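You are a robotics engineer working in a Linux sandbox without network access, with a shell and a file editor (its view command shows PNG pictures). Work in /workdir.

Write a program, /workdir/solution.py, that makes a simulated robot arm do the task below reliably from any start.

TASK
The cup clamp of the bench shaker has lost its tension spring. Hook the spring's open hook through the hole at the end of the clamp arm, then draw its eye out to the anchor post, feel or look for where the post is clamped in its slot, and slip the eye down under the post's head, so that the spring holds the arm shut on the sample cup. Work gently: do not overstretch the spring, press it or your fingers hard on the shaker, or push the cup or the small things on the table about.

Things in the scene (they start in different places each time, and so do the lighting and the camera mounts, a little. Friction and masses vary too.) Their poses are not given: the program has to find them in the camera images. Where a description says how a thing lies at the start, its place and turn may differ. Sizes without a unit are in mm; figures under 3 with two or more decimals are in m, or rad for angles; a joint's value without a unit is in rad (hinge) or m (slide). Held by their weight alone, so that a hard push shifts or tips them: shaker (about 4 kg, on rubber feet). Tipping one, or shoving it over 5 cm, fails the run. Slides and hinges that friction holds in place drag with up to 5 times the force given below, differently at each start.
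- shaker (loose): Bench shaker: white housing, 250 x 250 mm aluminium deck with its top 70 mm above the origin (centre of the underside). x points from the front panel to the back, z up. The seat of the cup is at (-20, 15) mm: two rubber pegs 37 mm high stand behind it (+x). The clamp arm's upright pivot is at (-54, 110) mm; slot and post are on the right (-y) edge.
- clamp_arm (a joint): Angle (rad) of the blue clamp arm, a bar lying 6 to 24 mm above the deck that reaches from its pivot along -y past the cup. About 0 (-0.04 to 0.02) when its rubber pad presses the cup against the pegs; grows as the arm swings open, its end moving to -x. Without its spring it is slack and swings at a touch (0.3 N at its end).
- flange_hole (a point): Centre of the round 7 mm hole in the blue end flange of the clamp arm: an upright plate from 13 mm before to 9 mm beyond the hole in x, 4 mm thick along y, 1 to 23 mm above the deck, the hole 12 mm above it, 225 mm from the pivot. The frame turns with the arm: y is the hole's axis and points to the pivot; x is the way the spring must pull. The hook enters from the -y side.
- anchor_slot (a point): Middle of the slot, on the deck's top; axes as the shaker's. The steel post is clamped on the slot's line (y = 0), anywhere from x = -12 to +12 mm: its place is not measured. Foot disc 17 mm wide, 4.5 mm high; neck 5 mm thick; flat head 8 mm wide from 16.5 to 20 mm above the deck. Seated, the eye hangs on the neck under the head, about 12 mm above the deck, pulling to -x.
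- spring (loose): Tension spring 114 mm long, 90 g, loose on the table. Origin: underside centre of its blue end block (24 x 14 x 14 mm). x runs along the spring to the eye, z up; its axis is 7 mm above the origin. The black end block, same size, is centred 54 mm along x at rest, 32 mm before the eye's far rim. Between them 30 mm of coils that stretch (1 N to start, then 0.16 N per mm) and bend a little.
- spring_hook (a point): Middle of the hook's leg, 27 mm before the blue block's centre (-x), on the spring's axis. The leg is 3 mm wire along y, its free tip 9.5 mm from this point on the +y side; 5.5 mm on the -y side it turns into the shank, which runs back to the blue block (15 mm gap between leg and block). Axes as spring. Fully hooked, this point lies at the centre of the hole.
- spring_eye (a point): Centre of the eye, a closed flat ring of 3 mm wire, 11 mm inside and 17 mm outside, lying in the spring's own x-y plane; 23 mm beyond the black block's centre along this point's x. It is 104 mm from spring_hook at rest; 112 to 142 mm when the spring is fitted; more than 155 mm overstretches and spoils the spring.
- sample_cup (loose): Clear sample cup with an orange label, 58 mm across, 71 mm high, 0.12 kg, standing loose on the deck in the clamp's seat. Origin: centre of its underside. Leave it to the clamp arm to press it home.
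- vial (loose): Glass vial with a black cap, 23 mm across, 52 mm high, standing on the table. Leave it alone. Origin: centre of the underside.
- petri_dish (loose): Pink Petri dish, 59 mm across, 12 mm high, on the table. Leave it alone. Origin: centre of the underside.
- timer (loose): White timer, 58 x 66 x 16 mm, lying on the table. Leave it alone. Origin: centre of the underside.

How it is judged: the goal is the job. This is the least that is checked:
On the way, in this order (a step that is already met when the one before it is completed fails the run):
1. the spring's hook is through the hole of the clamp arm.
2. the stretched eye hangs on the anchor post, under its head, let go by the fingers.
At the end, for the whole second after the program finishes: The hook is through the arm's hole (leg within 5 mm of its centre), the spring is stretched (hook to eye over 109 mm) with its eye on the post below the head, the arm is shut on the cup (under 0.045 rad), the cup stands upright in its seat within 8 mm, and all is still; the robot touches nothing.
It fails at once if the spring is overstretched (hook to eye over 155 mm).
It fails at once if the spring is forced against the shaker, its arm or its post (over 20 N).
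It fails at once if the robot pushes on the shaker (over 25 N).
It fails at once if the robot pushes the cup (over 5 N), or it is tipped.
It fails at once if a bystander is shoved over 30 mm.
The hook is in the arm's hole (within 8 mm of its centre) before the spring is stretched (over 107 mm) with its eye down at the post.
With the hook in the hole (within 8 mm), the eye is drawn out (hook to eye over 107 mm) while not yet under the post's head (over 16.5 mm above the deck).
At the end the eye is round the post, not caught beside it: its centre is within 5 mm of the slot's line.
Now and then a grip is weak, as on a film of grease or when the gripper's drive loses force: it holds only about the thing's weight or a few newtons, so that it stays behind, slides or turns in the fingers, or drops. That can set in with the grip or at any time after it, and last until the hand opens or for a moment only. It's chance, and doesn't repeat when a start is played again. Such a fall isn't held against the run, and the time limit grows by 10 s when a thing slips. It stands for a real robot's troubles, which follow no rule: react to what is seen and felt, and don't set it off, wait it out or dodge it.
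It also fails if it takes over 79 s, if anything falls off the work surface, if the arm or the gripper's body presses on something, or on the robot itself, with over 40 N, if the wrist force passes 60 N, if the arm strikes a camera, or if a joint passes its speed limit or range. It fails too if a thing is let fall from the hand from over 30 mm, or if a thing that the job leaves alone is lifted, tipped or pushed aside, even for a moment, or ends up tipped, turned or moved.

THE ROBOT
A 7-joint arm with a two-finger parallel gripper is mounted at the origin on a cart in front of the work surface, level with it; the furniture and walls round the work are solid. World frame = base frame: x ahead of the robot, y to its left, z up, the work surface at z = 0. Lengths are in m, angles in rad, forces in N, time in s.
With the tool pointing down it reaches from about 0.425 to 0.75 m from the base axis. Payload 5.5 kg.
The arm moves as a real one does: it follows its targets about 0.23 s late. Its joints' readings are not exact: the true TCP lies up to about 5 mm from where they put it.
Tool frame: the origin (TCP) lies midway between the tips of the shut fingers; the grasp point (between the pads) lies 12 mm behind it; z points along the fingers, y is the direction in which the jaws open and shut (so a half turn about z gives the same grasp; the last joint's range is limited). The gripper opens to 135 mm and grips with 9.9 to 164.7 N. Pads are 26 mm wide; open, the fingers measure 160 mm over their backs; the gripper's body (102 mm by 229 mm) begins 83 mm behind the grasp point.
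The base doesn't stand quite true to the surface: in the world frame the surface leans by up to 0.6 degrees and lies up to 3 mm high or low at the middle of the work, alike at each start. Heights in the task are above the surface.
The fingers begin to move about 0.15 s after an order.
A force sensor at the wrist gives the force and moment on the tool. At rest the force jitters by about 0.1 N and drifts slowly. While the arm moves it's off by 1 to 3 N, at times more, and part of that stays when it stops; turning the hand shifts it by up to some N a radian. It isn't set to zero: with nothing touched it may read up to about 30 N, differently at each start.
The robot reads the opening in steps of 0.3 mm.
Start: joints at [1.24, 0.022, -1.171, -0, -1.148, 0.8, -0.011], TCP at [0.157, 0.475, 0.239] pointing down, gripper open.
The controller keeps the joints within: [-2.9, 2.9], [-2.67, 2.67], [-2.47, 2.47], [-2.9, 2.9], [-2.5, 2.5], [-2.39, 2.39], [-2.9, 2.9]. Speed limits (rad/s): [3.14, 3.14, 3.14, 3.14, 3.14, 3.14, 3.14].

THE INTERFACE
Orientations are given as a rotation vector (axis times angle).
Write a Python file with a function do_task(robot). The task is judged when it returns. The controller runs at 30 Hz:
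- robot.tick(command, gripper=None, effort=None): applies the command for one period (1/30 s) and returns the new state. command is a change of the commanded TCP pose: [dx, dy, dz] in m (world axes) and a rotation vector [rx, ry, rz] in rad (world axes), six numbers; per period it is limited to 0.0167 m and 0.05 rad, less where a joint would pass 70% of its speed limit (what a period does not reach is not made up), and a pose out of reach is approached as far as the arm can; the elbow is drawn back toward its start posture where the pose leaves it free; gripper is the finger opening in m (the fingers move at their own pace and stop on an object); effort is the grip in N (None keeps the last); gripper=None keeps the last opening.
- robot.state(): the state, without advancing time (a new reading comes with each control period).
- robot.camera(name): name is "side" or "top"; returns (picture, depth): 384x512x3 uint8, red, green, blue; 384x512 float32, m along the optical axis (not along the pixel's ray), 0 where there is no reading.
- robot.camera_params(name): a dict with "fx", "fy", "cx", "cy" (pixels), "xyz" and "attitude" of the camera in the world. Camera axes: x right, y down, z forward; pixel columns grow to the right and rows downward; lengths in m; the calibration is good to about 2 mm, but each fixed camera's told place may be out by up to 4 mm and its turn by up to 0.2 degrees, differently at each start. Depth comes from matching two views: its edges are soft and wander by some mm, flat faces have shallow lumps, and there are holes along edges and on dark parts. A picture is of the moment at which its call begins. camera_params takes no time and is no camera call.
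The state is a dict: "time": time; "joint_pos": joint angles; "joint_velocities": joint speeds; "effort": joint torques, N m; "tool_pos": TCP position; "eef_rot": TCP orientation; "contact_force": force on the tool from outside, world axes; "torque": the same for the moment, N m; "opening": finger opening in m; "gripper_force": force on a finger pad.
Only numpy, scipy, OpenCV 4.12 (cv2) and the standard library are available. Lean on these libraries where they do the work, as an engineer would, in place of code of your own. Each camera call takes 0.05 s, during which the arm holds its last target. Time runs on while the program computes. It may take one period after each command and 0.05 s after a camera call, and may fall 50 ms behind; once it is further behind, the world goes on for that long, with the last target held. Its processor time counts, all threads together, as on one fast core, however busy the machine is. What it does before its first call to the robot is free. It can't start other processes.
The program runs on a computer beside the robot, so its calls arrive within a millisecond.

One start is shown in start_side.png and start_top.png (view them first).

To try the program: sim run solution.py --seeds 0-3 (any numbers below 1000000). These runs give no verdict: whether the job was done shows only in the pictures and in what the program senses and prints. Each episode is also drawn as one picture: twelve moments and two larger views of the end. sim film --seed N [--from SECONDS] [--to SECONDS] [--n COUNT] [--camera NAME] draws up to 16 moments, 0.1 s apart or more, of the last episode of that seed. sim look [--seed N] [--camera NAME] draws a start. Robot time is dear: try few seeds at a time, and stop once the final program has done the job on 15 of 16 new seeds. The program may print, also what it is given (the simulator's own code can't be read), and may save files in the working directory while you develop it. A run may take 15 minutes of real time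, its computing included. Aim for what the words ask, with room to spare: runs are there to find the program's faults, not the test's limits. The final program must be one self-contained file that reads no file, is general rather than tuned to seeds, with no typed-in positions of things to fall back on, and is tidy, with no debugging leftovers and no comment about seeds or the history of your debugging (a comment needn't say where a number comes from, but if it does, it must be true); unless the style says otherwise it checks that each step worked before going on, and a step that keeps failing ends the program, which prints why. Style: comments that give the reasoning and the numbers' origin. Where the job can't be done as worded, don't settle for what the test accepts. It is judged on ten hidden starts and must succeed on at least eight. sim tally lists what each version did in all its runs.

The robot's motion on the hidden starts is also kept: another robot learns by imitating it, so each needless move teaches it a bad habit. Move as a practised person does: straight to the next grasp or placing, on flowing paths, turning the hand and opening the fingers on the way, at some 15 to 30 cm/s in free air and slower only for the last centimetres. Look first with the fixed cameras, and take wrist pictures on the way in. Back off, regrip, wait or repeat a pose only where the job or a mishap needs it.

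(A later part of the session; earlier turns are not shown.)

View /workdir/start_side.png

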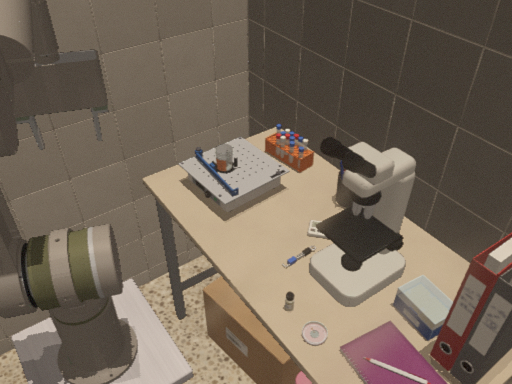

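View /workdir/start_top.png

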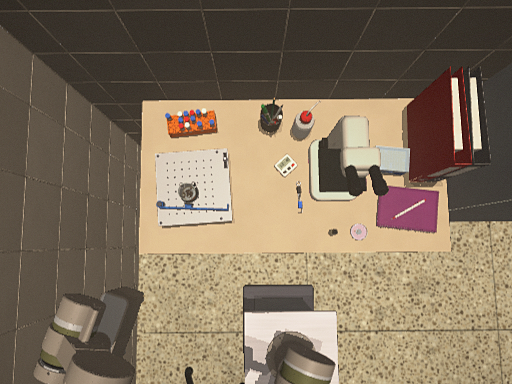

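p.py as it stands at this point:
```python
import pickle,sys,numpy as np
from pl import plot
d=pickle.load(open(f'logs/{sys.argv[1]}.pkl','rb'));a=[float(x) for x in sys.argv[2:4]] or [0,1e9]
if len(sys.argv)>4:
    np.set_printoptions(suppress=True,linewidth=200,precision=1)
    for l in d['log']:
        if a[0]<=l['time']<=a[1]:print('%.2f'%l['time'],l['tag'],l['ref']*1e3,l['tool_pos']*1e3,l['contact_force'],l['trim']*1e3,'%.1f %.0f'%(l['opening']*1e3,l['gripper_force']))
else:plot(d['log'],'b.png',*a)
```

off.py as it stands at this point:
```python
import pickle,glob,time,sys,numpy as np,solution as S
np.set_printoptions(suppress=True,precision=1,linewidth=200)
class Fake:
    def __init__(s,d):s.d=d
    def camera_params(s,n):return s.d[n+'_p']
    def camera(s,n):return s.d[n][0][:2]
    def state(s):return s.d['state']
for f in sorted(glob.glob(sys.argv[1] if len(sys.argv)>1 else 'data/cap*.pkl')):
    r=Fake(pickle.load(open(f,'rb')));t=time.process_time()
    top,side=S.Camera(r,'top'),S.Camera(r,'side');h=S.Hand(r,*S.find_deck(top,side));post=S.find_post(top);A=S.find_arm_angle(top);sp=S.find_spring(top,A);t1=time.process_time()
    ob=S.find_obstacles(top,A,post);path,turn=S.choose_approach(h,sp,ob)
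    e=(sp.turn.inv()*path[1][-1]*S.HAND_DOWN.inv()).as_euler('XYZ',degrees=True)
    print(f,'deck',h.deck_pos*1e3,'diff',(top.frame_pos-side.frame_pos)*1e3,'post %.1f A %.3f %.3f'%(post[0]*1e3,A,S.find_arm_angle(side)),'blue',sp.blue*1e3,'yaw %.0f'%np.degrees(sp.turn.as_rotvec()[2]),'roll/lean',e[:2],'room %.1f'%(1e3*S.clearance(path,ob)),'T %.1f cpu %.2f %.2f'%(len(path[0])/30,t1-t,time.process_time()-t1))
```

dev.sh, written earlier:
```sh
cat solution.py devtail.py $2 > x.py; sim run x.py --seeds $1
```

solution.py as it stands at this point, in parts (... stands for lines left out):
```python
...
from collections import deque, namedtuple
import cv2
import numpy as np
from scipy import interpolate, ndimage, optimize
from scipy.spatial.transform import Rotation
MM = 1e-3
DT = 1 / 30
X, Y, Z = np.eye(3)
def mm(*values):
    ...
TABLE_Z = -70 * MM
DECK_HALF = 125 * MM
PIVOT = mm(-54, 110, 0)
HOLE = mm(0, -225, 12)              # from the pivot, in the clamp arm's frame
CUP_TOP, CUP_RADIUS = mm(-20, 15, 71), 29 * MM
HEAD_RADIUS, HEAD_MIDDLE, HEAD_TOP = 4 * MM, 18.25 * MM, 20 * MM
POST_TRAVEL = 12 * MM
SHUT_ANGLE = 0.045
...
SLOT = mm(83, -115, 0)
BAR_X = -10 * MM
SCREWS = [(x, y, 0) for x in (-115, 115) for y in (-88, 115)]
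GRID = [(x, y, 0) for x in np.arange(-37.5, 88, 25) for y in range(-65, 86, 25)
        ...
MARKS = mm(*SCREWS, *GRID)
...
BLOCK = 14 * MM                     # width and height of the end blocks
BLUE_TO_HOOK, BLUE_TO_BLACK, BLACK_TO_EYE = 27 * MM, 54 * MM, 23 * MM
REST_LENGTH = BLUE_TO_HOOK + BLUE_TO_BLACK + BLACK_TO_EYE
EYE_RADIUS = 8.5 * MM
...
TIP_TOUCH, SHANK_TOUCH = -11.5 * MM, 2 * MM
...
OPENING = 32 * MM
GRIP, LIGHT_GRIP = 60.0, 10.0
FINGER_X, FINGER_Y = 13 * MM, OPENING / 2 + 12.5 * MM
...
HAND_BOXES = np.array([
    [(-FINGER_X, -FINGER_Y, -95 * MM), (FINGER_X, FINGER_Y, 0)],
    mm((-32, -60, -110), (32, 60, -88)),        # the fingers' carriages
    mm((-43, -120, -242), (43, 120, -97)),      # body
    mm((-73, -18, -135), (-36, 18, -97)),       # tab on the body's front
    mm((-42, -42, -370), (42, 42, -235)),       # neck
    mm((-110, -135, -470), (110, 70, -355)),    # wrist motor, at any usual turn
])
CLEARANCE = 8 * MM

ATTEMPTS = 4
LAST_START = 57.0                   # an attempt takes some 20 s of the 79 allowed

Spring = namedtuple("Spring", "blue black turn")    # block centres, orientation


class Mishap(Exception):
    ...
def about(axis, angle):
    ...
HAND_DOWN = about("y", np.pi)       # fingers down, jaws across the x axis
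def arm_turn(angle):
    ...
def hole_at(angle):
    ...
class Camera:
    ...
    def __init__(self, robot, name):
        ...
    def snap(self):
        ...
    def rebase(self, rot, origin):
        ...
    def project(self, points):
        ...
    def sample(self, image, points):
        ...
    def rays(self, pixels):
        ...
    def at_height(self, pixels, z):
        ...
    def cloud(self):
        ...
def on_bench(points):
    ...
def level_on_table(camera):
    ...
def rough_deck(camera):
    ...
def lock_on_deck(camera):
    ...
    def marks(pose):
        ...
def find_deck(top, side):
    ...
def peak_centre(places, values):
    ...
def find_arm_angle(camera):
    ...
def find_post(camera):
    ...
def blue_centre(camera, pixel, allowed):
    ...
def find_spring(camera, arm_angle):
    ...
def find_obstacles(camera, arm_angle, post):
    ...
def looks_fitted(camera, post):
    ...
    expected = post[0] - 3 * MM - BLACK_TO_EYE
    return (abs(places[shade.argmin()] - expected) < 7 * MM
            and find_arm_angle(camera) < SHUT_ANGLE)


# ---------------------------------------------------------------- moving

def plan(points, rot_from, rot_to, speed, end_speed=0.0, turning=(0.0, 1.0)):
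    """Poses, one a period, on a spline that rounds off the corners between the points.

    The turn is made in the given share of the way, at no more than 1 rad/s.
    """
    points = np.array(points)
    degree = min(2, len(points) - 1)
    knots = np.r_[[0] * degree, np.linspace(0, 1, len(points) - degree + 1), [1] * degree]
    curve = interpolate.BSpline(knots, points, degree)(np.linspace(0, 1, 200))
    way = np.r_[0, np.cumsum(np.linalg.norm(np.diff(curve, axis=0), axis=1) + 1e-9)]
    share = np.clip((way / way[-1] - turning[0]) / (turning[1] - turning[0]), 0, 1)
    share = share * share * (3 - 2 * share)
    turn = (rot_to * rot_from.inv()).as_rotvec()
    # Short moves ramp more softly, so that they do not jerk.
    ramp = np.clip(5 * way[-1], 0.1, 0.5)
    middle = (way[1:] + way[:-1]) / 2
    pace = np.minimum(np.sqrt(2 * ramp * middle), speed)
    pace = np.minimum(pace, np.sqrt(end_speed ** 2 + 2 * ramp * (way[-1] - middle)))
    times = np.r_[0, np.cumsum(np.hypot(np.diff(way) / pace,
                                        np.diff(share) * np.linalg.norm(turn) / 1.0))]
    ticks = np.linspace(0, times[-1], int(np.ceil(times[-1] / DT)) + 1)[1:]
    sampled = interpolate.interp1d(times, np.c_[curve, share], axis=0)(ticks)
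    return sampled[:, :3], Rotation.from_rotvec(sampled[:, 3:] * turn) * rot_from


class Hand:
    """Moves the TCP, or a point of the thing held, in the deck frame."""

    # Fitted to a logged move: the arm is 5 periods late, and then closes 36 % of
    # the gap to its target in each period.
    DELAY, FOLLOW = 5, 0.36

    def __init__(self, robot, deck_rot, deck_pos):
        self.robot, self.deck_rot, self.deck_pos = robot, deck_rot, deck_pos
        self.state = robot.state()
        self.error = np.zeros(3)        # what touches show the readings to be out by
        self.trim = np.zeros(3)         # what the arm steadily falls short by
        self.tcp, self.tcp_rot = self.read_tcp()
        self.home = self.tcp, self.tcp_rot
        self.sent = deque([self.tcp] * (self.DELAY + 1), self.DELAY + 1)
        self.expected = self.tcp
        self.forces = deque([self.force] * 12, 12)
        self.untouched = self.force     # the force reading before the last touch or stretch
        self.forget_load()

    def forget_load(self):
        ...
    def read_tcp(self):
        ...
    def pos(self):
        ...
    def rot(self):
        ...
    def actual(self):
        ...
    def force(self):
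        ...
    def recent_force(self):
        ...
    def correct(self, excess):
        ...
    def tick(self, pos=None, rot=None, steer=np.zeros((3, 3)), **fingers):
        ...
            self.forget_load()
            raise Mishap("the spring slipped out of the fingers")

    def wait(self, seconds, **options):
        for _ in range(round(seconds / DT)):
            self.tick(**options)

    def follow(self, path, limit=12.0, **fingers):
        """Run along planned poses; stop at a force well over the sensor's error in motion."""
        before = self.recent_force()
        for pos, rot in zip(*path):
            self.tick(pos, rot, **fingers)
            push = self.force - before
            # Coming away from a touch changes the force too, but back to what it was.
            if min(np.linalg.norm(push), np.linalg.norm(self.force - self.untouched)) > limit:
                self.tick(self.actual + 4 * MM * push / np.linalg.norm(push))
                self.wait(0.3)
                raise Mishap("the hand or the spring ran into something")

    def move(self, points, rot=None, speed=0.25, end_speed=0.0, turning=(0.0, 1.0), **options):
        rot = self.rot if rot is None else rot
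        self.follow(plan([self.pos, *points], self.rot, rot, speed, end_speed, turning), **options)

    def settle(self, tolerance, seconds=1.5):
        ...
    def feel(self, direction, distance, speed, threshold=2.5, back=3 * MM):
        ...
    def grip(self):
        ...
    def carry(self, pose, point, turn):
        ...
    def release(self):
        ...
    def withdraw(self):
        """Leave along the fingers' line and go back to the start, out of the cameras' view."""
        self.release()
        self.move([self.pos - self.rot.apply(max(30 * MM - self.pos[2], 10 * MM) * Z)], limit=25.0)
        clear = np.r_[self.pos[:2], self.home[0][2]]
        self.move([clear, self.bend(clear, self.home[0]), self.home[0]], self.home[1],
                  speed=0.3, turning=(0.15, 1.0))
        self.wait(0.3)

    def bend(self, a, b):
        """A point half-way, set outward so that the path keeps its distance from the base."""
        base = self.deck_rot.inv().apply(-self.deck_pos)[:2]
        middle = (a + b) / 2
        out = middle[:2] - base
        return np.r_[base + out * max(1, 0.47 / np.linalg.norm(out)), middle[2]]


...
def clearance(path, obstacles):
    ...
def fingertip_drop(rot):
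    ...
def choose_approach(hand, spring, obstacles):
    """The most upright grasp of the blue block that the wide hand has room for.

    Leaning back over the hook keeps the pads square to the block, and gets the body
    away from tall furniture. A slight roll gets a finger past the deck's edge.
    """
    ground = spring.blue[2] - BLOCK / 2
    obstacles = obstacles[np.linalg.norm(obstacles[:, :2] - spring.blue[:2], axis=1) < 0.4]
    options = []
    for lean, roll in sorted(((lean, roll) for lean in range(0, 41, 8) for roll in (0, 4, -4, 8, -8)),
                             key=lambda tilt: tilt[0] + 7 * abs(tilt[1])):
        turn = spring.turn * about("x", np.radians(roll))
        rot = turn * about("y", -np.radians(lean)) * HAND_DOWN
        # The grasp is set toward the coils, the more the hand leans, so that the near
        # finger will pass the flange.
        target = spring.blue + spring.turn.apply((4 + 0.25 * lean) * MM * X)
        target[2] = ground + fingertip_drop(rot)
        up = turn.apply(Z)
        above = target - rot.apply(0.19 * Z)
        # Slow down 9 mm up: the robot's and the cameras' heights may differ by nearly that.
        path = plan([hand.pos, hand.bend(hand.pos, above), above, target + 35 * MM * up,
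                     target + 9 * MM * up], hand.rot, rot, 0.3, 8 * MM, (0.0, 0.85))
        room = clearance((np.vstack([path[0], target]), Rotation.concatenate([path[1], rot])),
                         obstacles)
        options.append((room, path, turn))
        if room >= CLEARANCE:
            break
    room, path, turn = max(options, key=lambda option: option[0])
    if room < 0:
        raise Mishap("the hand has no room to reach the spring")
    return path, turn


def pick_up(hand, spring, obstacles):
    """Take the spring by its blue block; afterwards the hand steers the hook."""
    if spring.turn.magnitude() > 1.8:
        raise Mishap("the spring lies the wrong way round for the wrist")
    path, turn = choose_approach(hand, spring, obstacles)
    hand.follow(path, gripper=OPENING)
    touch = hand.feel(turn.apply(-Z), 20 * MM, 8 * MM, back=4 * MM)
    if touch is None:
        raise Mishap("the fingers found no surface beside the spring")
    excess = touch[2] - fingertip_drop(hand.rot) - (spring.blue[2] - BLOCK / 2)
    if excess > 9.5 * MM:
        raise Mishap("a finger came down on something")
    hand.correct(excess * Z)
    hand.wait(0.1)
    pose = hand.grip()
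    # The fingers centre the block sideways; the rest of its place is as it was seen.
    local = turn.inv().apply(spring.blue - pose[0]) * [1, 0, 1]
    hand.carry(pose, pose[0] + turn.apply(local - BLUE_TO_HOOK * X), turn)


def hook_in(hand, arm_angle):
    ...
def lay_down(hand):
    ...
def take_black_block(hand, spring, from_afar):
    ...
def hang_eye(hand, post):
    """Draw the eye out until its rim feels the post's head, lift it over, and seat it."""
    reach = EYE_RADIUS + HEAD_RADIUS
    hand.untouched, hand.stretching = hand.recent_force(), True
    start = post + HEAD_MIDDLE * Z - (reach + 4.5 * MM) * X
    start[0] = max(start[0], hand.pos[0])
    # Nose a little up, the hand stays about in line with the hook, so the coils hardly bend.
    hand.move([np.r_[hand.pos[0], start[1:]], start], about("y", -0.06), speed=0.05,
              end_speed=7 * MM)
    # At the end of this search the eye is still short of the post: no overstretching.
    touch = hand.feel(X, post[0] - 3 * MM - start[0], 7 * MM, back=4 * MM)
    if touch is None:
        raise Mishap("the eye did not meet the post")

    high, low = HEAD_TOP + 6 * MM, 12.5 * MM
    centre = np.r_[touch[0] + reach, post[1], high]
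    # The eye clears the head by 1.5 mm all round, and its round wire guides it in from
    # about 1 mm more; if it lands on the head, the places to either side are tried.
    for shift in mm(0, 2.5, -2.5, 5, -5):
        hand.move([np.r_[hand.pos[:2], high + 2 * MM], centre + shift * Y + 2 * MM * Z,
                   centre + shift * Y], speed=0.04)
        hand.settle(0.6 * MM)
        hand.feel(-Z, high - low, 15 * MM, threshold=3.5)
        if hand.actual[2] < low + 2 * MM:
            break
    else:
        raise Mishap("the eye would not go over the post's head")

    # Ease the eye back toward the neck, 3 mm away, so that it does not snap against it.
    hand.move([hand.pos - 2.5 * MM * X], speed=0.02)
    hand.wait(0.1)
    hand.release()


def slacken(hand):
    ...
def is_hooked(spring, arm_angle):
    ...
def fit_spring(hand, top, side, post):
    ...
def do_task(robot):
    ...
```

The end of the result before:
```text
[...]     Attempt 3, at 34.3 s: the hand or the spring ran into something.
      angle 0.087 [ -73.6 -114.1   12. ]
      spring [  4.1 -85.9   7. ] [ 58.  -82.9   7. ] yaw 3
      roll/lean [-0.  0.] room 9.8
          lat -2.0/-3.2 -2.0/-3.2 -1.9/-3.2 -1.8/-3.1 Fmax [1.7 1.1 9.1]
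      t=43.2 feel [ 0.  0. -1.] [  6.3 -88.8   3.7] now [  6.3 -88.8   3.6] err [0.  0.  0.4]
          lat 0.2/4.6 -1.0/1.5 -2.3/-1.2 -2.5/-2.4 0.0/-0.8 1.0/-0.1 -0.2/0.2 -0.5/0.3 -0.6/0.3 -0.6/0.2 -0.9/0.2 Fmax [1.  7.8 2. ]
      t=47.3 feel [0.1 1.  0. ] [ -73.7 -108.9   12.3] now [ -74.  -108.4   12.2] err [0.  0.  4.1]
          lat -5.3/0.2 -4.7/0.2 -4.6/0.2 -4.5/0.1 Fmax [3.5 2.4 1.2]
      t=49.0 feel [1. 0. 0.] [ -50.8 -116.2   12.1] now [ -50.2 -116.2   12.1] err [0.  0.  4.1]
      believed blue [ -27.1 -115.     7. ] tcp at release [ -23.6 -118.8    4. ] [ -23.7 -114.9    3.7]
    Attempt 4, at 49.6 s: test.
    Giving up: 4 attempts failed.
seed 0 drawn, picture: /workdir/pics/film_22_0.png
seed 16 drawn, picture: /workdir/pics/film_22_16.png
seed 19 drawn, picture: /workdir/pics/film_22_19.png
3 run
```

```bash
cd /workdir; python3 p.py 436526 4.6 6.2 t | awk 'NR%2==0'; python3 -c "
import pickle,numpy as np
np.set_printoptions(suppress=True,linewidth=200,precision=2)
d=pickle.load(open('logs/436526.pkl','rb'))
for l in d['log'][::2]:
  if abs(l['joint_velocities']).max()>1.6:print(round(l['time'],2),l['tag'],l['joint_velocities'],l['joint_pos'],(l['tool_pos']*1e3).round())
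"; python3 p.py 436526 25 35;  sim film --seed 16 --from 29 --to 35 --n 8
```

View /workdir/b.png

```text
4.63 feel [ -11.  -201.1  -61.9] [ -11.2 -199.8  -59.6] [ 2.2 -1.1  2.9] [-0.  -0.2  0. ] 32.0 0
4.70 feel [ -10.9 -201.1  -62.4] [ -11.1 -199.8  -60.1] [ 1.6 -1.2  5. ] [-0.  -0.2  0. ] 32.0 1
4.77 feel [ -11.6 -200.5  -56.2] [ -11.  -199.7  -60.4] [-0.7 -1.8  9.5] [-0.  -0.2  0. ] 32.0 3
4.83 feel [ -11.6 -200.5  -56.2] [ -10.9 -199.7  -60.5] [-1.3 -2.6 10.2] [-0.  -0.2  0. ] 32.0 4
4.90 pick_up [ -11.6 -200.5  -56.7] [ -10.9 -199.7  -61. ] [-1.3 -2.5 10. ] [-0.1 -0.6 -0.5] 32.0 4
4.97 grip [ -11.6 -200.5  -56.7] [ -10.9 -199.7  -61. ] [-1.3 -2.5 10. ] [-0.1 -0.8 -0. ] 32.0 4
5.03 grip [ -11.6 -200.5  -56.7] [ -11.  -199.7  -61. ] [-1.3 -2.3 10. ] [-0.2 -0.9  0.8] 32.0 4
5.10 grip [ -11.6 -200.5  -56.7] [ -11.  -199.7  -61. ] [-0.9  1.4  8.5] [-0.3 -1.   1.6] 31.2 3
5.17 grip [ -11.6 -200.5  -56.7] [ -11.  -199.7  -61.1] [ 2.2 -0.7  2.9] [-0.4 -1.1  2. ] 22.4 0
5.23 grip [ -11.6 -200.5  -56.7] [ -11.  -199.7  -60.8] [ 3.7 -0.4  2.7] [-0.  -0.2  0. ] 13.5 59
5.30 grip [ -11.6 -200.5  -56.7] [ -11.4 -199.4  -60.1] [ 2.4 -0.5  1.9] [-0.  -0.2  0. ] 13.5 59
5.37 move [ -37.3 -229.1  -58.1] [ -37.  -227.8  -61.9] [ 2.7 -1.1  2.3] [-0.  -0.2  0. ] 13.5 59
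5.43 move [ -38.4 -229.7  -55.5] [ -37.6 -227.4  -61.4] [2.  0.6 3.5] [-0.  -0.2  0. ] 13.5 25
5.50 move [ -40.3 -230.8  -50.9] [ -38.  -227.3  -60.3] [ 2.7 -0.5  1.2] [-0.  -0.2  0. ] 13.7 13
5.57 move [ -43.1 -232.1  -44.3] [ -38.4 -227.6  -58.1] [ 3.  -0.1  1.5] [-0.  -0.2  0. ] 13.7 12
5.63 move [ -46.8 -233.5  -35.8] [ -39.2 -228.1  -54.6] [ 2.3 -0.6  1.9] [-0.  -0.2  0. ] 13.7 12
5.70 move [ -51.6 -234.6  -25.3] [ -40.7 -228.8  -49.5] [ 3.5 -0.5  1.4] [-0.  -0.2  0. ] 13.7 12
5.77 move [ -57.7 -234.7  -13. ] [ -43.2 -230.1  -43. ] [ 2.3 -0.5  2. ] [-0.  -0.2  0. ] 13.5 12
5.83 move [ -63.5 -233.1   -2.7] [ -46.7 -231.8  -34.8] [ 3.  -0.7  0.9] [-0.  -0.2  0. ] 13.2 12
5.90 move [ -39.6 -204.8    6.1] [ -25.5 -204.   -22.9] [2.  0.5 2.5] [-0.  -0.2  0. ] 8.6 0
5.97 release [ -39.6 -204.8    6.1] [ -29.3 -205.4  -13.3] [2.1 0.7 2.7] [-0.  -0.2  0. ] 2.0 0
6.03 release [ -39.6 -204.8    6.1] [ -32.5 -206.8   -5.4] [ 2.  -0.3  3.1] [-0.  -0.2  0. ] 0.5 0
6.10 release [ -39.6 -204.8    6.1] [ -34.7 -207.6   -0.1] [ 2.3 -0.4  3.1] [-0.  -0.2  0. ] 4.8 0
6.17 release [ -39.6 -204.8    6.1] [ -35.9 -207.8    3.5] [ 1.8 -0.6  3.1] [-0.  -0.2  0. ] 16.0 0
26.56 move [ 0.93 -0.2   0.07 -0.75 -0.06 -0.32  1.72] [-0.3  -0.69 -2.19  0.36 -1.16  0.06 -0.72] [-126. -232.    2.]
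26.62 move [ 1.07 -0.1   0.07 -0.89  0.   -0.33  1.91] [-0.23 -0.7  -2.19  0.3  -1.16  0.04 -0.6 ] [-126. -227.    5.]
26.69 move [ 1.15 -0.01  0.06 -0.99 -0.   -0.29  2.03] [-0.16 -0.7  -2.19  0.24 -1.16  0.02 -0.46] [-126. -222.    6.]
26.76 move [ 1.19  0.    0.05 -1.05  0.03 -0.21  2.1 ] [-0.08 -0.7  -2.18  0.17 -1.16 -0.   -0.33] [-126. -218.    6.]
26.82 move [ 1.2   0.1   0.07 -1.1   0.11 -0.14  2.14] [ 0.   -0.7  -2.18  0.1  -1.16 -0.01 -0.18] [-124. -213.    7.]
26.89 move [ 1.19  0.19  0.08 -1.12  0.13 -0.03  2.16] [ 0.08 -0.69 -2.17  0.03 -1.15 -0.02 -0.04] [-121. -209.    8.]
26.96 move [ 1.17  0.28  0.1  -1.11  0.15 -0.    2.16] [ 0.16 -0.67 -2.17 -0.05 -1.14 -0.02  0.1 ] [-118. -204.    9.]
27.02 move [ 1.1   0.34  0.13 -1.05  0.18  0.07  2.06] [ 0.23 -0.65 -2.16 -0.12 -1.13 -0.02  0.25] [-113. -198.   10.]
27.09 move [ 0.98  0.38  0.15 -0.92  0.18  0.23  1.83] [ 0.3  -0.63 -2.15 -0.18 -1.12 -0.01  0.38] [-108. -191.   12.]
picture: /workdir/pics/part_0_16.png
```

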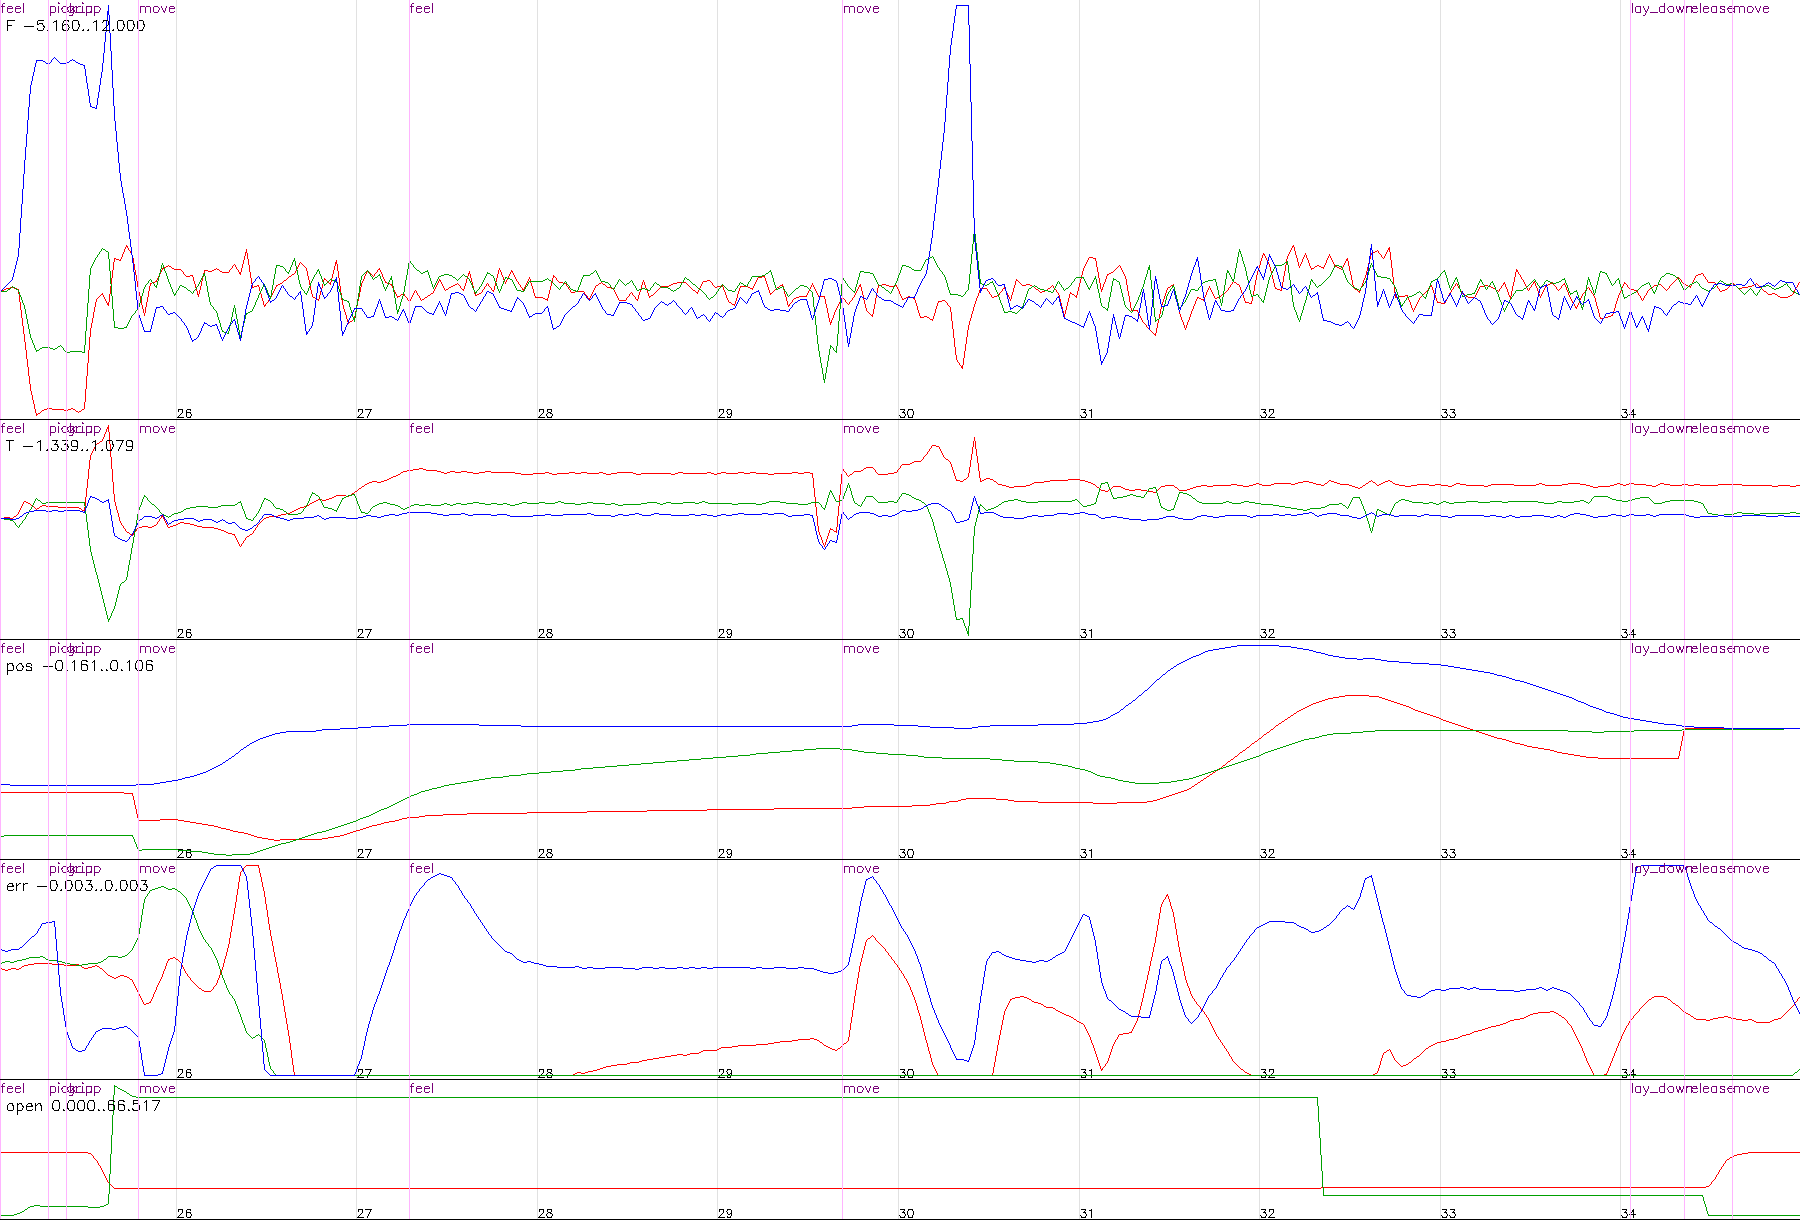

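```bash
cd /workdir; python3 p.py 436526 15.0 16.3 t | awk 'NR%2==0'; python3 - <<'E'
s=open('solution.py').read()
def rep(a,b):
    global s
    assert s.count(a)==1,a
    s=s.replace(a,b)
i=s.index('def plan(points');j=s.index('class Hand:')
s=s[:i]+s[j:]
rep('''    def follow(self, path''','''    def plan(self, points, rot, speed, end_speed=0.0, turning=(0.0, 1.0)):
        """Poses, one a period, on a spline that rounds off the corners between the points.

        The turn to `rot` is made within the given shares of the way.
        """
        points = np.array([self.pos, *points])
        degree = min(2, len(points) - 1)
        knots = np.r_[[0] * degree, np.linspace(0, 1, len(points) - degree + 1), [1] * degree]
        curve = interpolate.BSpline(knots, points, degree)(np.linspace(0, 1, 200))
        way = np.r_[0, np.cumsum(np.linalg.norm(np.diff(curve, axis=0), axis=1) + 1e-9)]
        share = np.clip((way / way[-1] - turning[0]) / (turning[1] - turning[0]), 0, 1)
        share = share * share * (3 - 2 * share)
        turn = (rot * self.rot.inv()).as_rotvec()

        ramp = np.clip(5 * way[-1], 0.1, 0.5)           # m/s^2; short moves ramp more softly
        middle = (way[1:] + way[:-1]) / 2
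        pace = np.minimum(np.sqrt(2 * ramp * middle), speed)
        pace = np.minimum(pace, np.sqrt(end_speed ** 2 + 2 * ramp * (way[-1] - middle)))
        # The last joint makes both the hand's turn and, backward, the base's swing after the
        # wrist. Their sum is kept well under the 2.2 rad/s above which commands are cut short.
        tools = Rotation.from_rotvec(share[:, None] * turn) * self.tcp_rot
        wrist = curve - tools.apply(self.lever + WRIST * Z) - self.base
        swing = np.diff(np.unwrap(np.arctan2(wrist[:, 1], wrist[:, 0])))
        turned = np.diff(share)
        spin = np.maximum(abs(swing - turned * turn[2]) / 1.4, turned * np.linalg.norm(turn))
        times = np.r_[0, np.cumsum(np.hypot(np.diff(way) / pace, spin))]

        ticks = np.linspace(0, times[-1], int(np.ceil(times[-1] / DT)) + 1)[1:]
        sampled = interpolate.interp1d(times, np.c_[curve, share], axis=0)(ticks)
        return sampled[:, :3], Rotation.from_rotvec(sampled[:, 3:] * turn) * self.rot

    def follow(self, path''')
rep("self.follow(plan([self.pos, *points], self.rot, rot, speed, end_speed, turning), **options)","self.follow(self.plan(points, rot, speed, end_speed, turning), **options)")
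rep('''plan([hand.pos, hand.bend(hand.pos, above), above, target + 35 * MM * up,
                     target + 9 * MM * up], hand.rot, rot, 0.3''','''hand.plan([hand.bend(hand.pos, above), above, target + 35 * MM * up,
                          target + 9 * MM * up], rot, 0.3''')
rep("CLEARANCE = 8 * MM\n","CLEARANCE = 8 * MM\nWRIST = 415 * MM                    # from the TCP back to the wrist joint, fitted to joint logs\n")
rep('''        self.state = robot.state()
''','''        self.base = deck_rot.inv().apply(-deck_pos)
''')
rep('''        self.trim = np.zeros(3)         # what the arm steadily falls short by
        self.tcp, self.tcp_rot = self.read_tcp()
        self.home = self.tcp, self.tcp_rot
        self.sent = deque([self.tcp] * (self.DELAY + 1), self.DELAY + 1)
        self.expected = self.tcp
''','''        self.start_afresh()
        self.home = self.tcp, self.tcp_rot

    def start_afresh(self):
        """With the arm at rest and the hand empty, take the readings for the commanded pose."""
        self.state = self.robot.state()
        self.tcp, self.tcp_rot = self.read_tcp()
        self.trim = np.zeros(3)         # what the arm steadily falls short by
        self.expected = self.tcp + self.error
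        self.sent = deque([self.expected] * (self.DELAY + 1), self.DELAY + 1)
''')
rep('''speed=0.3, turning=(0.15, 1.0))
        self.wait(0.3)
''','''speed=0.3, turning=(0.15, 1.0))
        self.wait(0.6)
        if np.linalg.norm(self.actual - self.pos) > 3 * MM:     # part of a command was cut off
            self.start_afresh()
''')
rep('''        base = self.deck_rot.inv().apply(-self.deck_pos)[:2]
        middle = (a + b) / 2
        out = middle[:2] - base
        return np.r_[base + out''','''        middle = (a + b) / 2
        out = (middle - self.base)[:2]
        return np.r_[self.base[:2] + out''')
rep("20 * MM, 8 * MM, back=4 * MM)","20 * MM, 8 * MM, back=2 * MM)")
rep('''    # about 1 mm more; if it lands on the head, the places to either side are tried.
    for shift in mm(0, 2.5, -2.5, 5, -5):
        hand.move([np.r_[hand.pos[:2], high + 2 * MM], centre + shift * Y + 2 * MM * Z,
                   centre + shift * Y], speed=0.04)
        hand.settle(0.6 * MM)
''','''    # about 1 mm more. If it lands on the head's edge, that pushes it the way it has to go;
    # if it lands flat on the head, the places to either side are tried.
    sidesteps = [3, -6, 8, -10, 0]
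    for sidestep in sidesteps:
        hand.move([np.r_[hand.pos[:2], high + 2 * MM], centre + 2 * MM * Z, centre], speed=0.04)
        hand.settle(0.7 * MM)
        pull = hand.recent_force()
''')
rep('''            break
    else:
        raise Mishap("the eye would''','''            break
        push = (hand.force - pull) * [1, 1, 0]
        if np.linalg.norm(push) > max(2.0, 0.5 * (hand.force - pull)[2]):
            centre = centre + 2 * MM * push / np.linalg.norm(push)
        else:
            centre = centre + sidestep * MM * Y
    else:
        raise Mishap("the eye would''')
rep('''    sidesteps = [3, -6, 8, -10, 0]
    for sidestep in sidesteps:
''','''    for sidestep in (3, -6, 8, -10, 0):
''')
open('solution.py','w').write(s)
E
OMP_NUM_THREADS=1 python3 off.py 'logs/*.pkl'; sh dev.sh 16,30-34 2>&1 | cut -c1-200
```

```text
15.04 feel [ -34.7 -211.2  -56.9] [ -34.2 -210.4  -61.2] [-1.   1.   9.5] [-0.1 -0.5  0. ] 32.0 3
15.11 pick_up [ -34.7 -211.2  -56.7] [ -34.2 -210.4  -61. ] [-1.3  1.   9.8] [-0.  -0.9 -0.4] 32.0 3
15.18 grip [ -34.7 -211.2  -56.7] [ -34.2 -210.4  -61. ] [-1.1  1.1  9.9] [-0.1 -1.1  0. ] 32.0 3
15.24 grip [ -34.7 -211.2  -56.7] [ -34.2 -210.4  -61. ] [-1.3  0.8  9.9] [-0.2 -1.2  0.9] 32.0 3
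15.31 grip [ -34.7 -211.2  -56.7] [ -34.2 -210.4  -61. ] [0.4 2.7 7.9] [-0.3 -1.3  1.7] 31.2 3
15.38 grip [ -34.7 -211.2  -56.7] [ -34.1 -210.5  -61. ] [ 2.  -0.2  3. ] [-0.3 -1.4  2.1] 22.4 0
15.44 grip [ -34.7 -211.2  -56.7] [ -34.4 -210.9  -60.9] [ 3.3 -0.9  2.3] [-0.1 -0.5  0. ] 13.5 59
15.51 grip [ -34.7 -211.2  -56.7] [ -35.1 -211.   -60.6] [ 1.9 -0.8  1.8] [-0.1 -0.5  0. ] 13.5 59
15.57 move [ -64.3 -234.8  -57.9] [ -64.7 -234.2  -62.1] [ 2.3 -0.3  1.7] [-0.1 -0.5  0. ] 13.5 59
15.64 move [ -65.4 -235.2  -55.3] [ -64.5 -234.1  -60.9] [ 2.5 -0.9  3.2] [-0.1 -0.5  0. ] 13.5 23
15.71 move [ -67.5 -235.9  -50.6] [ -64.4 -234.   -59.4] [ 2.8 -0.9  1.9] [-0.1 -0.5  0. ] 13.7 16
15.78 move [ -70.4 -236.7  -44. ] [ -64.8 -233.9  -57.2] [ 2.5 -0.1  1.4] [-0.1 -0.5  0. ] 13.7 16
15.84 move [ -74.2 -237.5  -35.3] [ -66.  -234.1  -53.9] [ 2.5 -0.   1.3] [-0.1 -0.5  0. ] 13.7 16
15.91 move [ -78.9 -237.9  -24.6] [ -67.8 -234.3  -49. ] [3.7 0.3 1.2] [-0.1 -0.5  0. ] 13.5 16
15.97 move [ -84.4 -236.9  -12. ] [ -70.5 -235.3  -42.5] [ 3.3 -0.5  1.3] [-0.1 -0.5  0. ] 13.5 16
16.04 move [ -89.  -234.3   -1.4] [ -73.9 -236.2  -34.2] [ 4.3 -0.6  1.7] [-0.1 -0.5  0. ] 13.0 16
16.11 move [ -91.9 -230.6    5.4] [ -78.  -236.6  -24.6] [ 4.  -0.9  1.4] [-0.1 -0.5  0. ] 12.7 16
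16.18 move [ -61.3 -207.6   12.4] [ -51.8 -213.7  -12.5] [ 2.1 -0.6  3.3] [-0.1 -0.5  0. ] 6.1 0
16.24 release [ -61.3 -207.6   12.4] [ -54.7 -213.    -3.9] [ 1.1 -1.1  3.3] [-0.1 -0.5  0. ] 1.5 0
logs/436526.pkl deck [585.3 259.1  71.3] diff [-3.8 -3.1  1.5] post 72.0 A 0.140 0.134 blue [ -17.8 -208.4  -63. ] yaw 48 roll/lean [ -8. -24.] room 2.7 T 3.1 cpu 0.18 0.25
logs/438509.pkl deck [549.3 308.2  74.2] diff [ 0.9 -6.1  0.5] post 87.4 A 0.137 0.135 blue [   2.9 -273.5  -63. ] yaw -0 roll/lean [-0. -8.] room 8.0 T 3.4 cpu 0.20 0.05
logs/747702.pkl deck [579.3 241.1  67.2] diff [ 1.  -8.1  6.4] post 92.2 A 0.157 0.155 blue [-112.7 -250.3  -63. ] yaw 9 roll/lean [  0. -16.] room 26.4 T 3.3 cpu 0.19 0.08
logs/766587.pkl deck [488.9 265.   69.6] diff [ 0.7  1.1 -0.8] post 74.6 A 0.139 0.133 blue [ -21.2 -152.5  -63. ] yaw 6 roll/lean [8. 0.] room 6.0 T 3.1 cpu 0.16 0.15
logs/791691.pkl deck [490.3 270.7  71.5] diff [-1.  -9.1  4.5] post 73.9 A 0.131 0.129 blue [  54.6 -181.4  -63. ] yaw 18 roll/lean [ 0. -8.] room 14.2 T 3.1 cpu 0.17 0.05
logs/946238.pkl deck [563.4 333.5  71.7] diff [ 3.1  5.7 -6.2] post 87.9 A 0.115 0.108 blue [ -72.9 -304.7  -63. ] yaw 18 roll/lean [-0.  0.] room 27.2 T 3.1 cpu 0.17 0.05
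logs/970951.pkl deck [544.2 227.3  69.6] diff [-5.2  6.2 -0.3] post 81.4 A 0.118 0.108 blue [   2.7 -231.8  -63. ] yaw -30 roll/lean [  4. -24.] room 14.7 T 3.7 cpu 0.17 0.14
seed 16: ran (20.53 s, 0.25 s of it while the program computed)
  peaks (forces smoothed over 0.04 s; joint_speed as a share of its limit): {'wrist_N': 10.37, 'joint_speed': 0.51}
  printed:
      log 436526
      post 72.0
      angle 0.140 [ -85.4 -112.8   12. ]
      spring [ -17.8 -208.4  -63. ] [  18.4 -168.4  -63. ] yaw 48
      roll/lean [ -8. -24.] room 2.7
          lat -0.0/-0.4 0.1/0.2 0.1/0.5 0.1/0.7 0.1/0.9 0.1/1.2 Fmax [4.1 1.9 7.8]
      t=4.9 feel [ 0.1 -0.1 -1. ] [ -11.1 -199.7  -60.3] now [ -10.9 -199.7  -60.4] err [0. 0. 0.]
          lat -0.1/1.9 -0.1/0.8 -0.1/0.5 0.0/0.4 0.1/0.4 -0.1/0.2 -0.1/0.2 0.1/0.3 0.0/0.2 Fmax [1.1 5.8 1.4]
      t=9.3 feel [0.1 1.  0. ] [ -84.8 -109.1   12.2] now [ -84.8 -108.8   12.2] err [0.  0.  0.5]
          lat -0.3/0.4 0.0/0.3 0.2/0.2 Fmax [4.2 0.6 2.4]
      t=10.9 feel [1. 0. 0.] [ -52.5 -113.    12.3] now [ -51.6 -112.9   12.2] err [0.  0.  0.5]
          lat -0.2/-0.1 -0.4/-0.0 -0.0/0.7 Fmax [9.  2.5 4.2]
      t=14.9 feel [1. 0. 0.] [  55.9 -115.1   19.3] now [  56.3 -115.    19. ] err [0.2 1.7 0.5]
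          lat -0.0/-0.7 0.2/-0.6 0.3/-0.6 0.2/-0.6 Fmax [1.1 0.9 1.2]
      t=17.3 feel [-0. -0. -1.] None now [  68.5 -115.6   12.9] err [0.2 1.7 0.5]
      angle -0.015 [ -50.7 -115.    12. ]
    The spring is fitted.
seed 30: ran (21.21 s, 0.09 s of it while the program computed)
  peaks (forces smoothed over 0.04 s; joint_speed as a share of its limit): {'wrist_N': 12.82, 'joint_speed': 0.2}
  printed:
      log 665440
      post 91.6
      angle 0.154 [ -88.5 -112.3   12. ]
      spring [ -34.7 -391.9  -63. ] [  17.5 -405.5  -63. ] yaw -15
      roll/lean [ 0. -8.] room 16.2
          lat 0.0/0.1 0.2/0.2 0.2/0.3 0.1/0.3 0.2/0.3 Fmax [ 4.4  0.6 12.8]
      t=4.9 feel [ 0.  0. -1.] [ -28.8 -393.1  -65.6] now [ -28.7 -393.1  -65.6] err [0. 0. 0.]
          lat -0.3/0.9 -0.1/0.6 -0.0/0.5 0.0/0.5 0.0/0.4 0.1/0.4 0.1/0.4 0.1/0.3 -0.1/0.1 Fmax [1.  7.5 2.3]
      t=9.0 feel [0.2 1.  0. ] [ -88.3 -111.2   12.2] now [ -88.4 -111.1   12.1] err [0.  0.  2.6]
          lat 0.3/0.3 0.6/0.3 0.6/0.3 0.5/0.2 Fmax [3.8 2.5 1.7]
      t=10.9 feel [1. 0. 0.] [ -49.9 -115.2   12.2] now [ -49.2 -115.3   12.2] err [0.  0.  2.6]
          lat -0.3/1.6 0.4/-0.6 1.9/-0.4 2.5/-0.4 Fmax [6.9 3.5 1.8]
      t=15.1 feel [1. 0. 0.] [  79.8 -112.5   17.9] now [  80.1 -112.6   17.8] err [-0.1 -0.8  2.6]
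          lat -0.0/0.0 0.3/0.1 -0.0/-0.0 0.1/0.0 0.1/0.0 Fmax [0.9 0.7 1.8]
      t=18.0 feel [-0. -0. -1.] None now [  92.4 -114.9   13.1] err [-0.1 -0.8  2.6]
      angle -0.032 [ -46.8 -114.9   12. ]
    The spring is fitted.
seed 31: ran (20.25 s, 0.1 s of it while the program computed)
  peaks (forces smoothed over 0.04 s; joint_speed as a share of its limit): {'wrist_N': 11.79, 'joint_speed': 0.39}
  printed:
      log 917719
      post 71.8
      angle 0.145 [ -86.6 -112.6   12. ]
      spring [ -75.6 -216.   -63. ] [ -22.5 -206.5  -63. ] yaw 10
      roll/lean [ -0. -24.] room 19.2
          lat -0.0/-0.2 0.2/-0.0 0.2/0.0 0.3/0.1 0.2/0.1 0.2/0.0 0.3/0.1 Fmax [ 6.   0.6 11.5]
      t=4.9 feel [ 0.  0. -1.] [ -65.5 -214.2  -65.5] now [ -65.4 -214.2  -65.6] err [0. 0. 0.]
          lat -1.1/1.5 -0.5/0.6 -0.2/0.5 -0.0/0.4 0.0/0.4 0.0/0.3 0.1/0.4 0.1/0.3 0.0/0.2 -0.2/-0.0 Fmax [1.  6.2 2.3]
      t=8.9 feel [0.1 1.  0. ] [ -85.9 -106.9   12.1] now [ -85.8 -106.7   12. ] err [ 0.   0.  -0.8]
          lat -0.2/0.2 0.1/0.2 0.5/0.3 0.7/0.1 Fmax [5.5 1.3 2. ]
      t=10.7 feel [1. 0. 0.] [ -49.7 -110.6   12.2] now [ -48.8 -110.5   12.1] err [ 0.   0.  -0.8]
          lat 0.0/-0.0 -0.3/0.0 0.3/1.5 Fmax [7.  2.2 3.3]
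      t=14.7 feel [1. 0. 0.] [  57.  -114.8   19.9] now [  57.5 -114.7   19.5] err [ 0.5  3.7 -0.8]
          lat 0.3/-0.8 0.4/-0.8 0.5/-0.7 0.4/-0.8 Fmax [0.8 0.8 1.2]
      t=17.0 feel [-0. -0. -1.] None now [  69.9 -115.8   13.1] err [ 0.5  3.7 -0.8]
      angle -0.028 [ -47.7 -114.9   12. ]
    The spring is fitted.
seed 32: ran (20.52 s, 0.2 s of it while the program computed)
  peaks (forces smoothed over 0.04 s; joint_speed as a share of its limit): {'wrist_N': 14.54, 'joint_speed': 0.15}
  printed:
      log 280154
      post 94.1
      angle 0.143 [ -86.2 -112.7   12. ]
      spring [  -0.  -172.7  -63. ] [  52.8 -184.   -63. ] yaw -12
      roll/lean [-0.  0.] room 15.6
          lat 0.3/-0.0 0.3/0.1 0.2/0.1 0.2/0.1 0.1/0.1 0.1/0.1 Fmax [ 2.6  0.5 12.5]
      t=5.2 feel [ 0.  0. -1.] [   4.  -173.5  -70. ] now [   4.1 -173.5  -70. ] err [0. 0. 0.]
          lat 0.9/1.1 -1.0/1.1 -2.8/-0.1 0.2/-0.1 1.0/0.2 0.4/0.3 0.2/0.3 Fmax [ 1.6 11.1  2. ]
      t=8.4 feel [0.1 1.  0. ] [ -86.5 -115.6   12.3] now [ -87.5 -115.    12.2] err [ 0.  0. -0.]
          lat 0.5/0.3 0.4/0.4 0.3/0.4 0.3/0.3 0.2/0.2 Fmax [4.3 2.2 1.4]
      t=10.4 feel [1. 0. 0.] [ -49.2 -119.5   12.3] now [ -48.6 -119.6   12.2] err [ 0.  0. -0.]
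          lat -0.2/1.6 0.2/-1.3 1.1/-0.9 1.5/-1.0 Fmax [5.4 2.5 1.3]
      t=14.5 feel [1. 0. 0.] [  81.6 -113.6   17.3] now [  81.8 -113.5   17.2] err [-0.7 -4.8 -0. ]
          lat 0.1/0.1 0.5/0.2 -0.0/-0.0 0.0/0.0 0.0/0.0 Fmax [0.9 0.6 1.3]
      t=17.3 feel [-0. -0. -1.] None now [  94.2 -115.    13.2] err [-0.7 -4.8 -0. ]
      angle -0.033 [ -46.5 -114.9   12. ]
    The spring is fitted.
seed 33: ran (21.29 s, 0.07 s of it while the program computed)
  peaks (forces smoothed over 0.04 s; joint_speed as a share of its limit): {'wrist_N': 12.71, 'joint_speed': 0.28}
  printed:
      log 994901
      post 78.9
      angle 0.139 [ -85.1 -112.8   12. ]
      spring [  26.9 -274.2  -63. ] [  77.5 -293.   -63. ] yaw -20
      roll/lean [ -0. -16.] room 19.6
          lat -0.0/0.4 0.1/0.4 0.1/0.5 0.0/0.6 0.1/0.6 Fmax [ 5.5  0.6 12. ]
      t=4.9 feel [ 0.  0. -1.] [  34.5 -276.4  -63.8] now [  34.5 -276.4  -63.9] err [0. 0. 0.]
          lat -0.4/0.6 -0.2/0.4 -0.1/0.4 0.1/0.4 0.1/0.4 0.1/0.4 0.1/0.3 -0.0/0.2 Fmax [1.2 6.5 3.1]
      t=8.6 feel [0.1 1.  0. ] [ -85.3 -113.9   12.2] now [ -85.2 -113.7   12.1] err [0.  0.  2.6]
          lat -0.5/0.3 -0.1/0.2 0.3/0.3 0.6/0.3 Fmax [4.2 1.1 1.4]
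      t=10.5 feel [1. 0. 0.] [ -48.4 -117.2   12.3] now [ -47.4 -117.2   12.2] err [0.  0.  2.6]
          lat -0.6/-0.1 -0.5/0.1 0.6/0.4 Fmax [6.3 3.9 2.7]
      t=14.5 feel [1. 0. 0.] [  65.4 -114.2   18.6] now [  65.8 -114.    18.3] err [-0.4 -3.   2.6]
          lat -0.0/-0.2 -0.4/0.4 -0.4/0.6 -0.3/0.6 Fmax [0.6 2.4 1.7]
      t=18.0 feel [-0. -0. -1.] None now [  77.7 -114.4   13. ] err [-0.4 -3.   2.6]
      angle -0.037 [ -45.8 -114.8   12. ]
    The spring is fitted.
seed 34: ran (20.18 s, 0.13 s of it while the program computed)
  peaks (forces smoothed over 0.04 s; joint_speed as a share of its limit): {'wrist_N': 15.04, 'joint_speed': 0.25}
  printed:
      log 107283
      post 89.9
      angle 0.131 [ -83.4 -113.1   12. ]
      spring [ -28.5 -302.3  -63. ] [  25.3 -297.6  -63. ] yaw 5
      roll/lean [-0.  0.] room 8.3
          lat 0.2/-0.1 0.1/0.2 0.2/0.2 Fmax [ 3.5  1.3 14.7]
      t=4.3 feel [ 0.  0. -1.] [ -24.3 -301.7  -64.6] now [ -24.4 -301.7  -64.6] err [0. 0. 0.]
          lat 0.2/1.4 0.1/0.7 0.1/0.5 0.1/0.5 0.1/0.4 0.1/0.4 0.1/0.3 0.1/0.3 -1.0/0.1 Fmax [ 1.  11.4  2.7]
      t=8.2 feel [0.1 1.  0. ] [ -83.3 -111.9   12.3] now [ -84.2 -111.4   12.1] err [0.  0.  5.4]
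          lat 0.7/0.3 0.6/0.3 0.6/0.3 0.4/0.2 Fmax [3.3 2.5 1.4]
      t=10.1 feel [1. 0. 0.] [ -50.2 -115.3   12.2] now [ -49.5 -115.3   12.2] err [0.  0.  5.4]
          lat -0.1/1.5 0.6/-0.2 1.6/-0.1 Fmax [5.8 0.9 1.1]
      t=14.1 feel [1. 0. 0.] [  77.1 -113.4   18.1] now [  77.4 -113.2   17.9] err [-0.1 -0.8  5.4]
          lat 0.1/0.1 0.5/0.2 -0.1/0.0 0.0/-0.0 0.0/-0.0 Fmax [0.7 0.5 1.2]
      t=16.9 feel [-0. -0. -1.] None now [  89.6 -115.    13. ] err [-0.1 -0.8  5.4]
      angle -0.021 [ -49.3 -115.    12. ]
    The spring is fitted.
seed 16 drawn, picture: /workdir/pics/film_28_16.png
seed 30 drawn, picture: /workdir/pics/film_28_30.png
seed 31 drawn, picture: /workdir/pics/film_28_31.png
seed 32 drawn, picture: /workdir/pics/film_28_32.png
seed 33 drawn, picture: /workdir/pics/film_28_33.png
seed 34 drawn, picture: /workdir/pics/film_28_34.png
6 run
```

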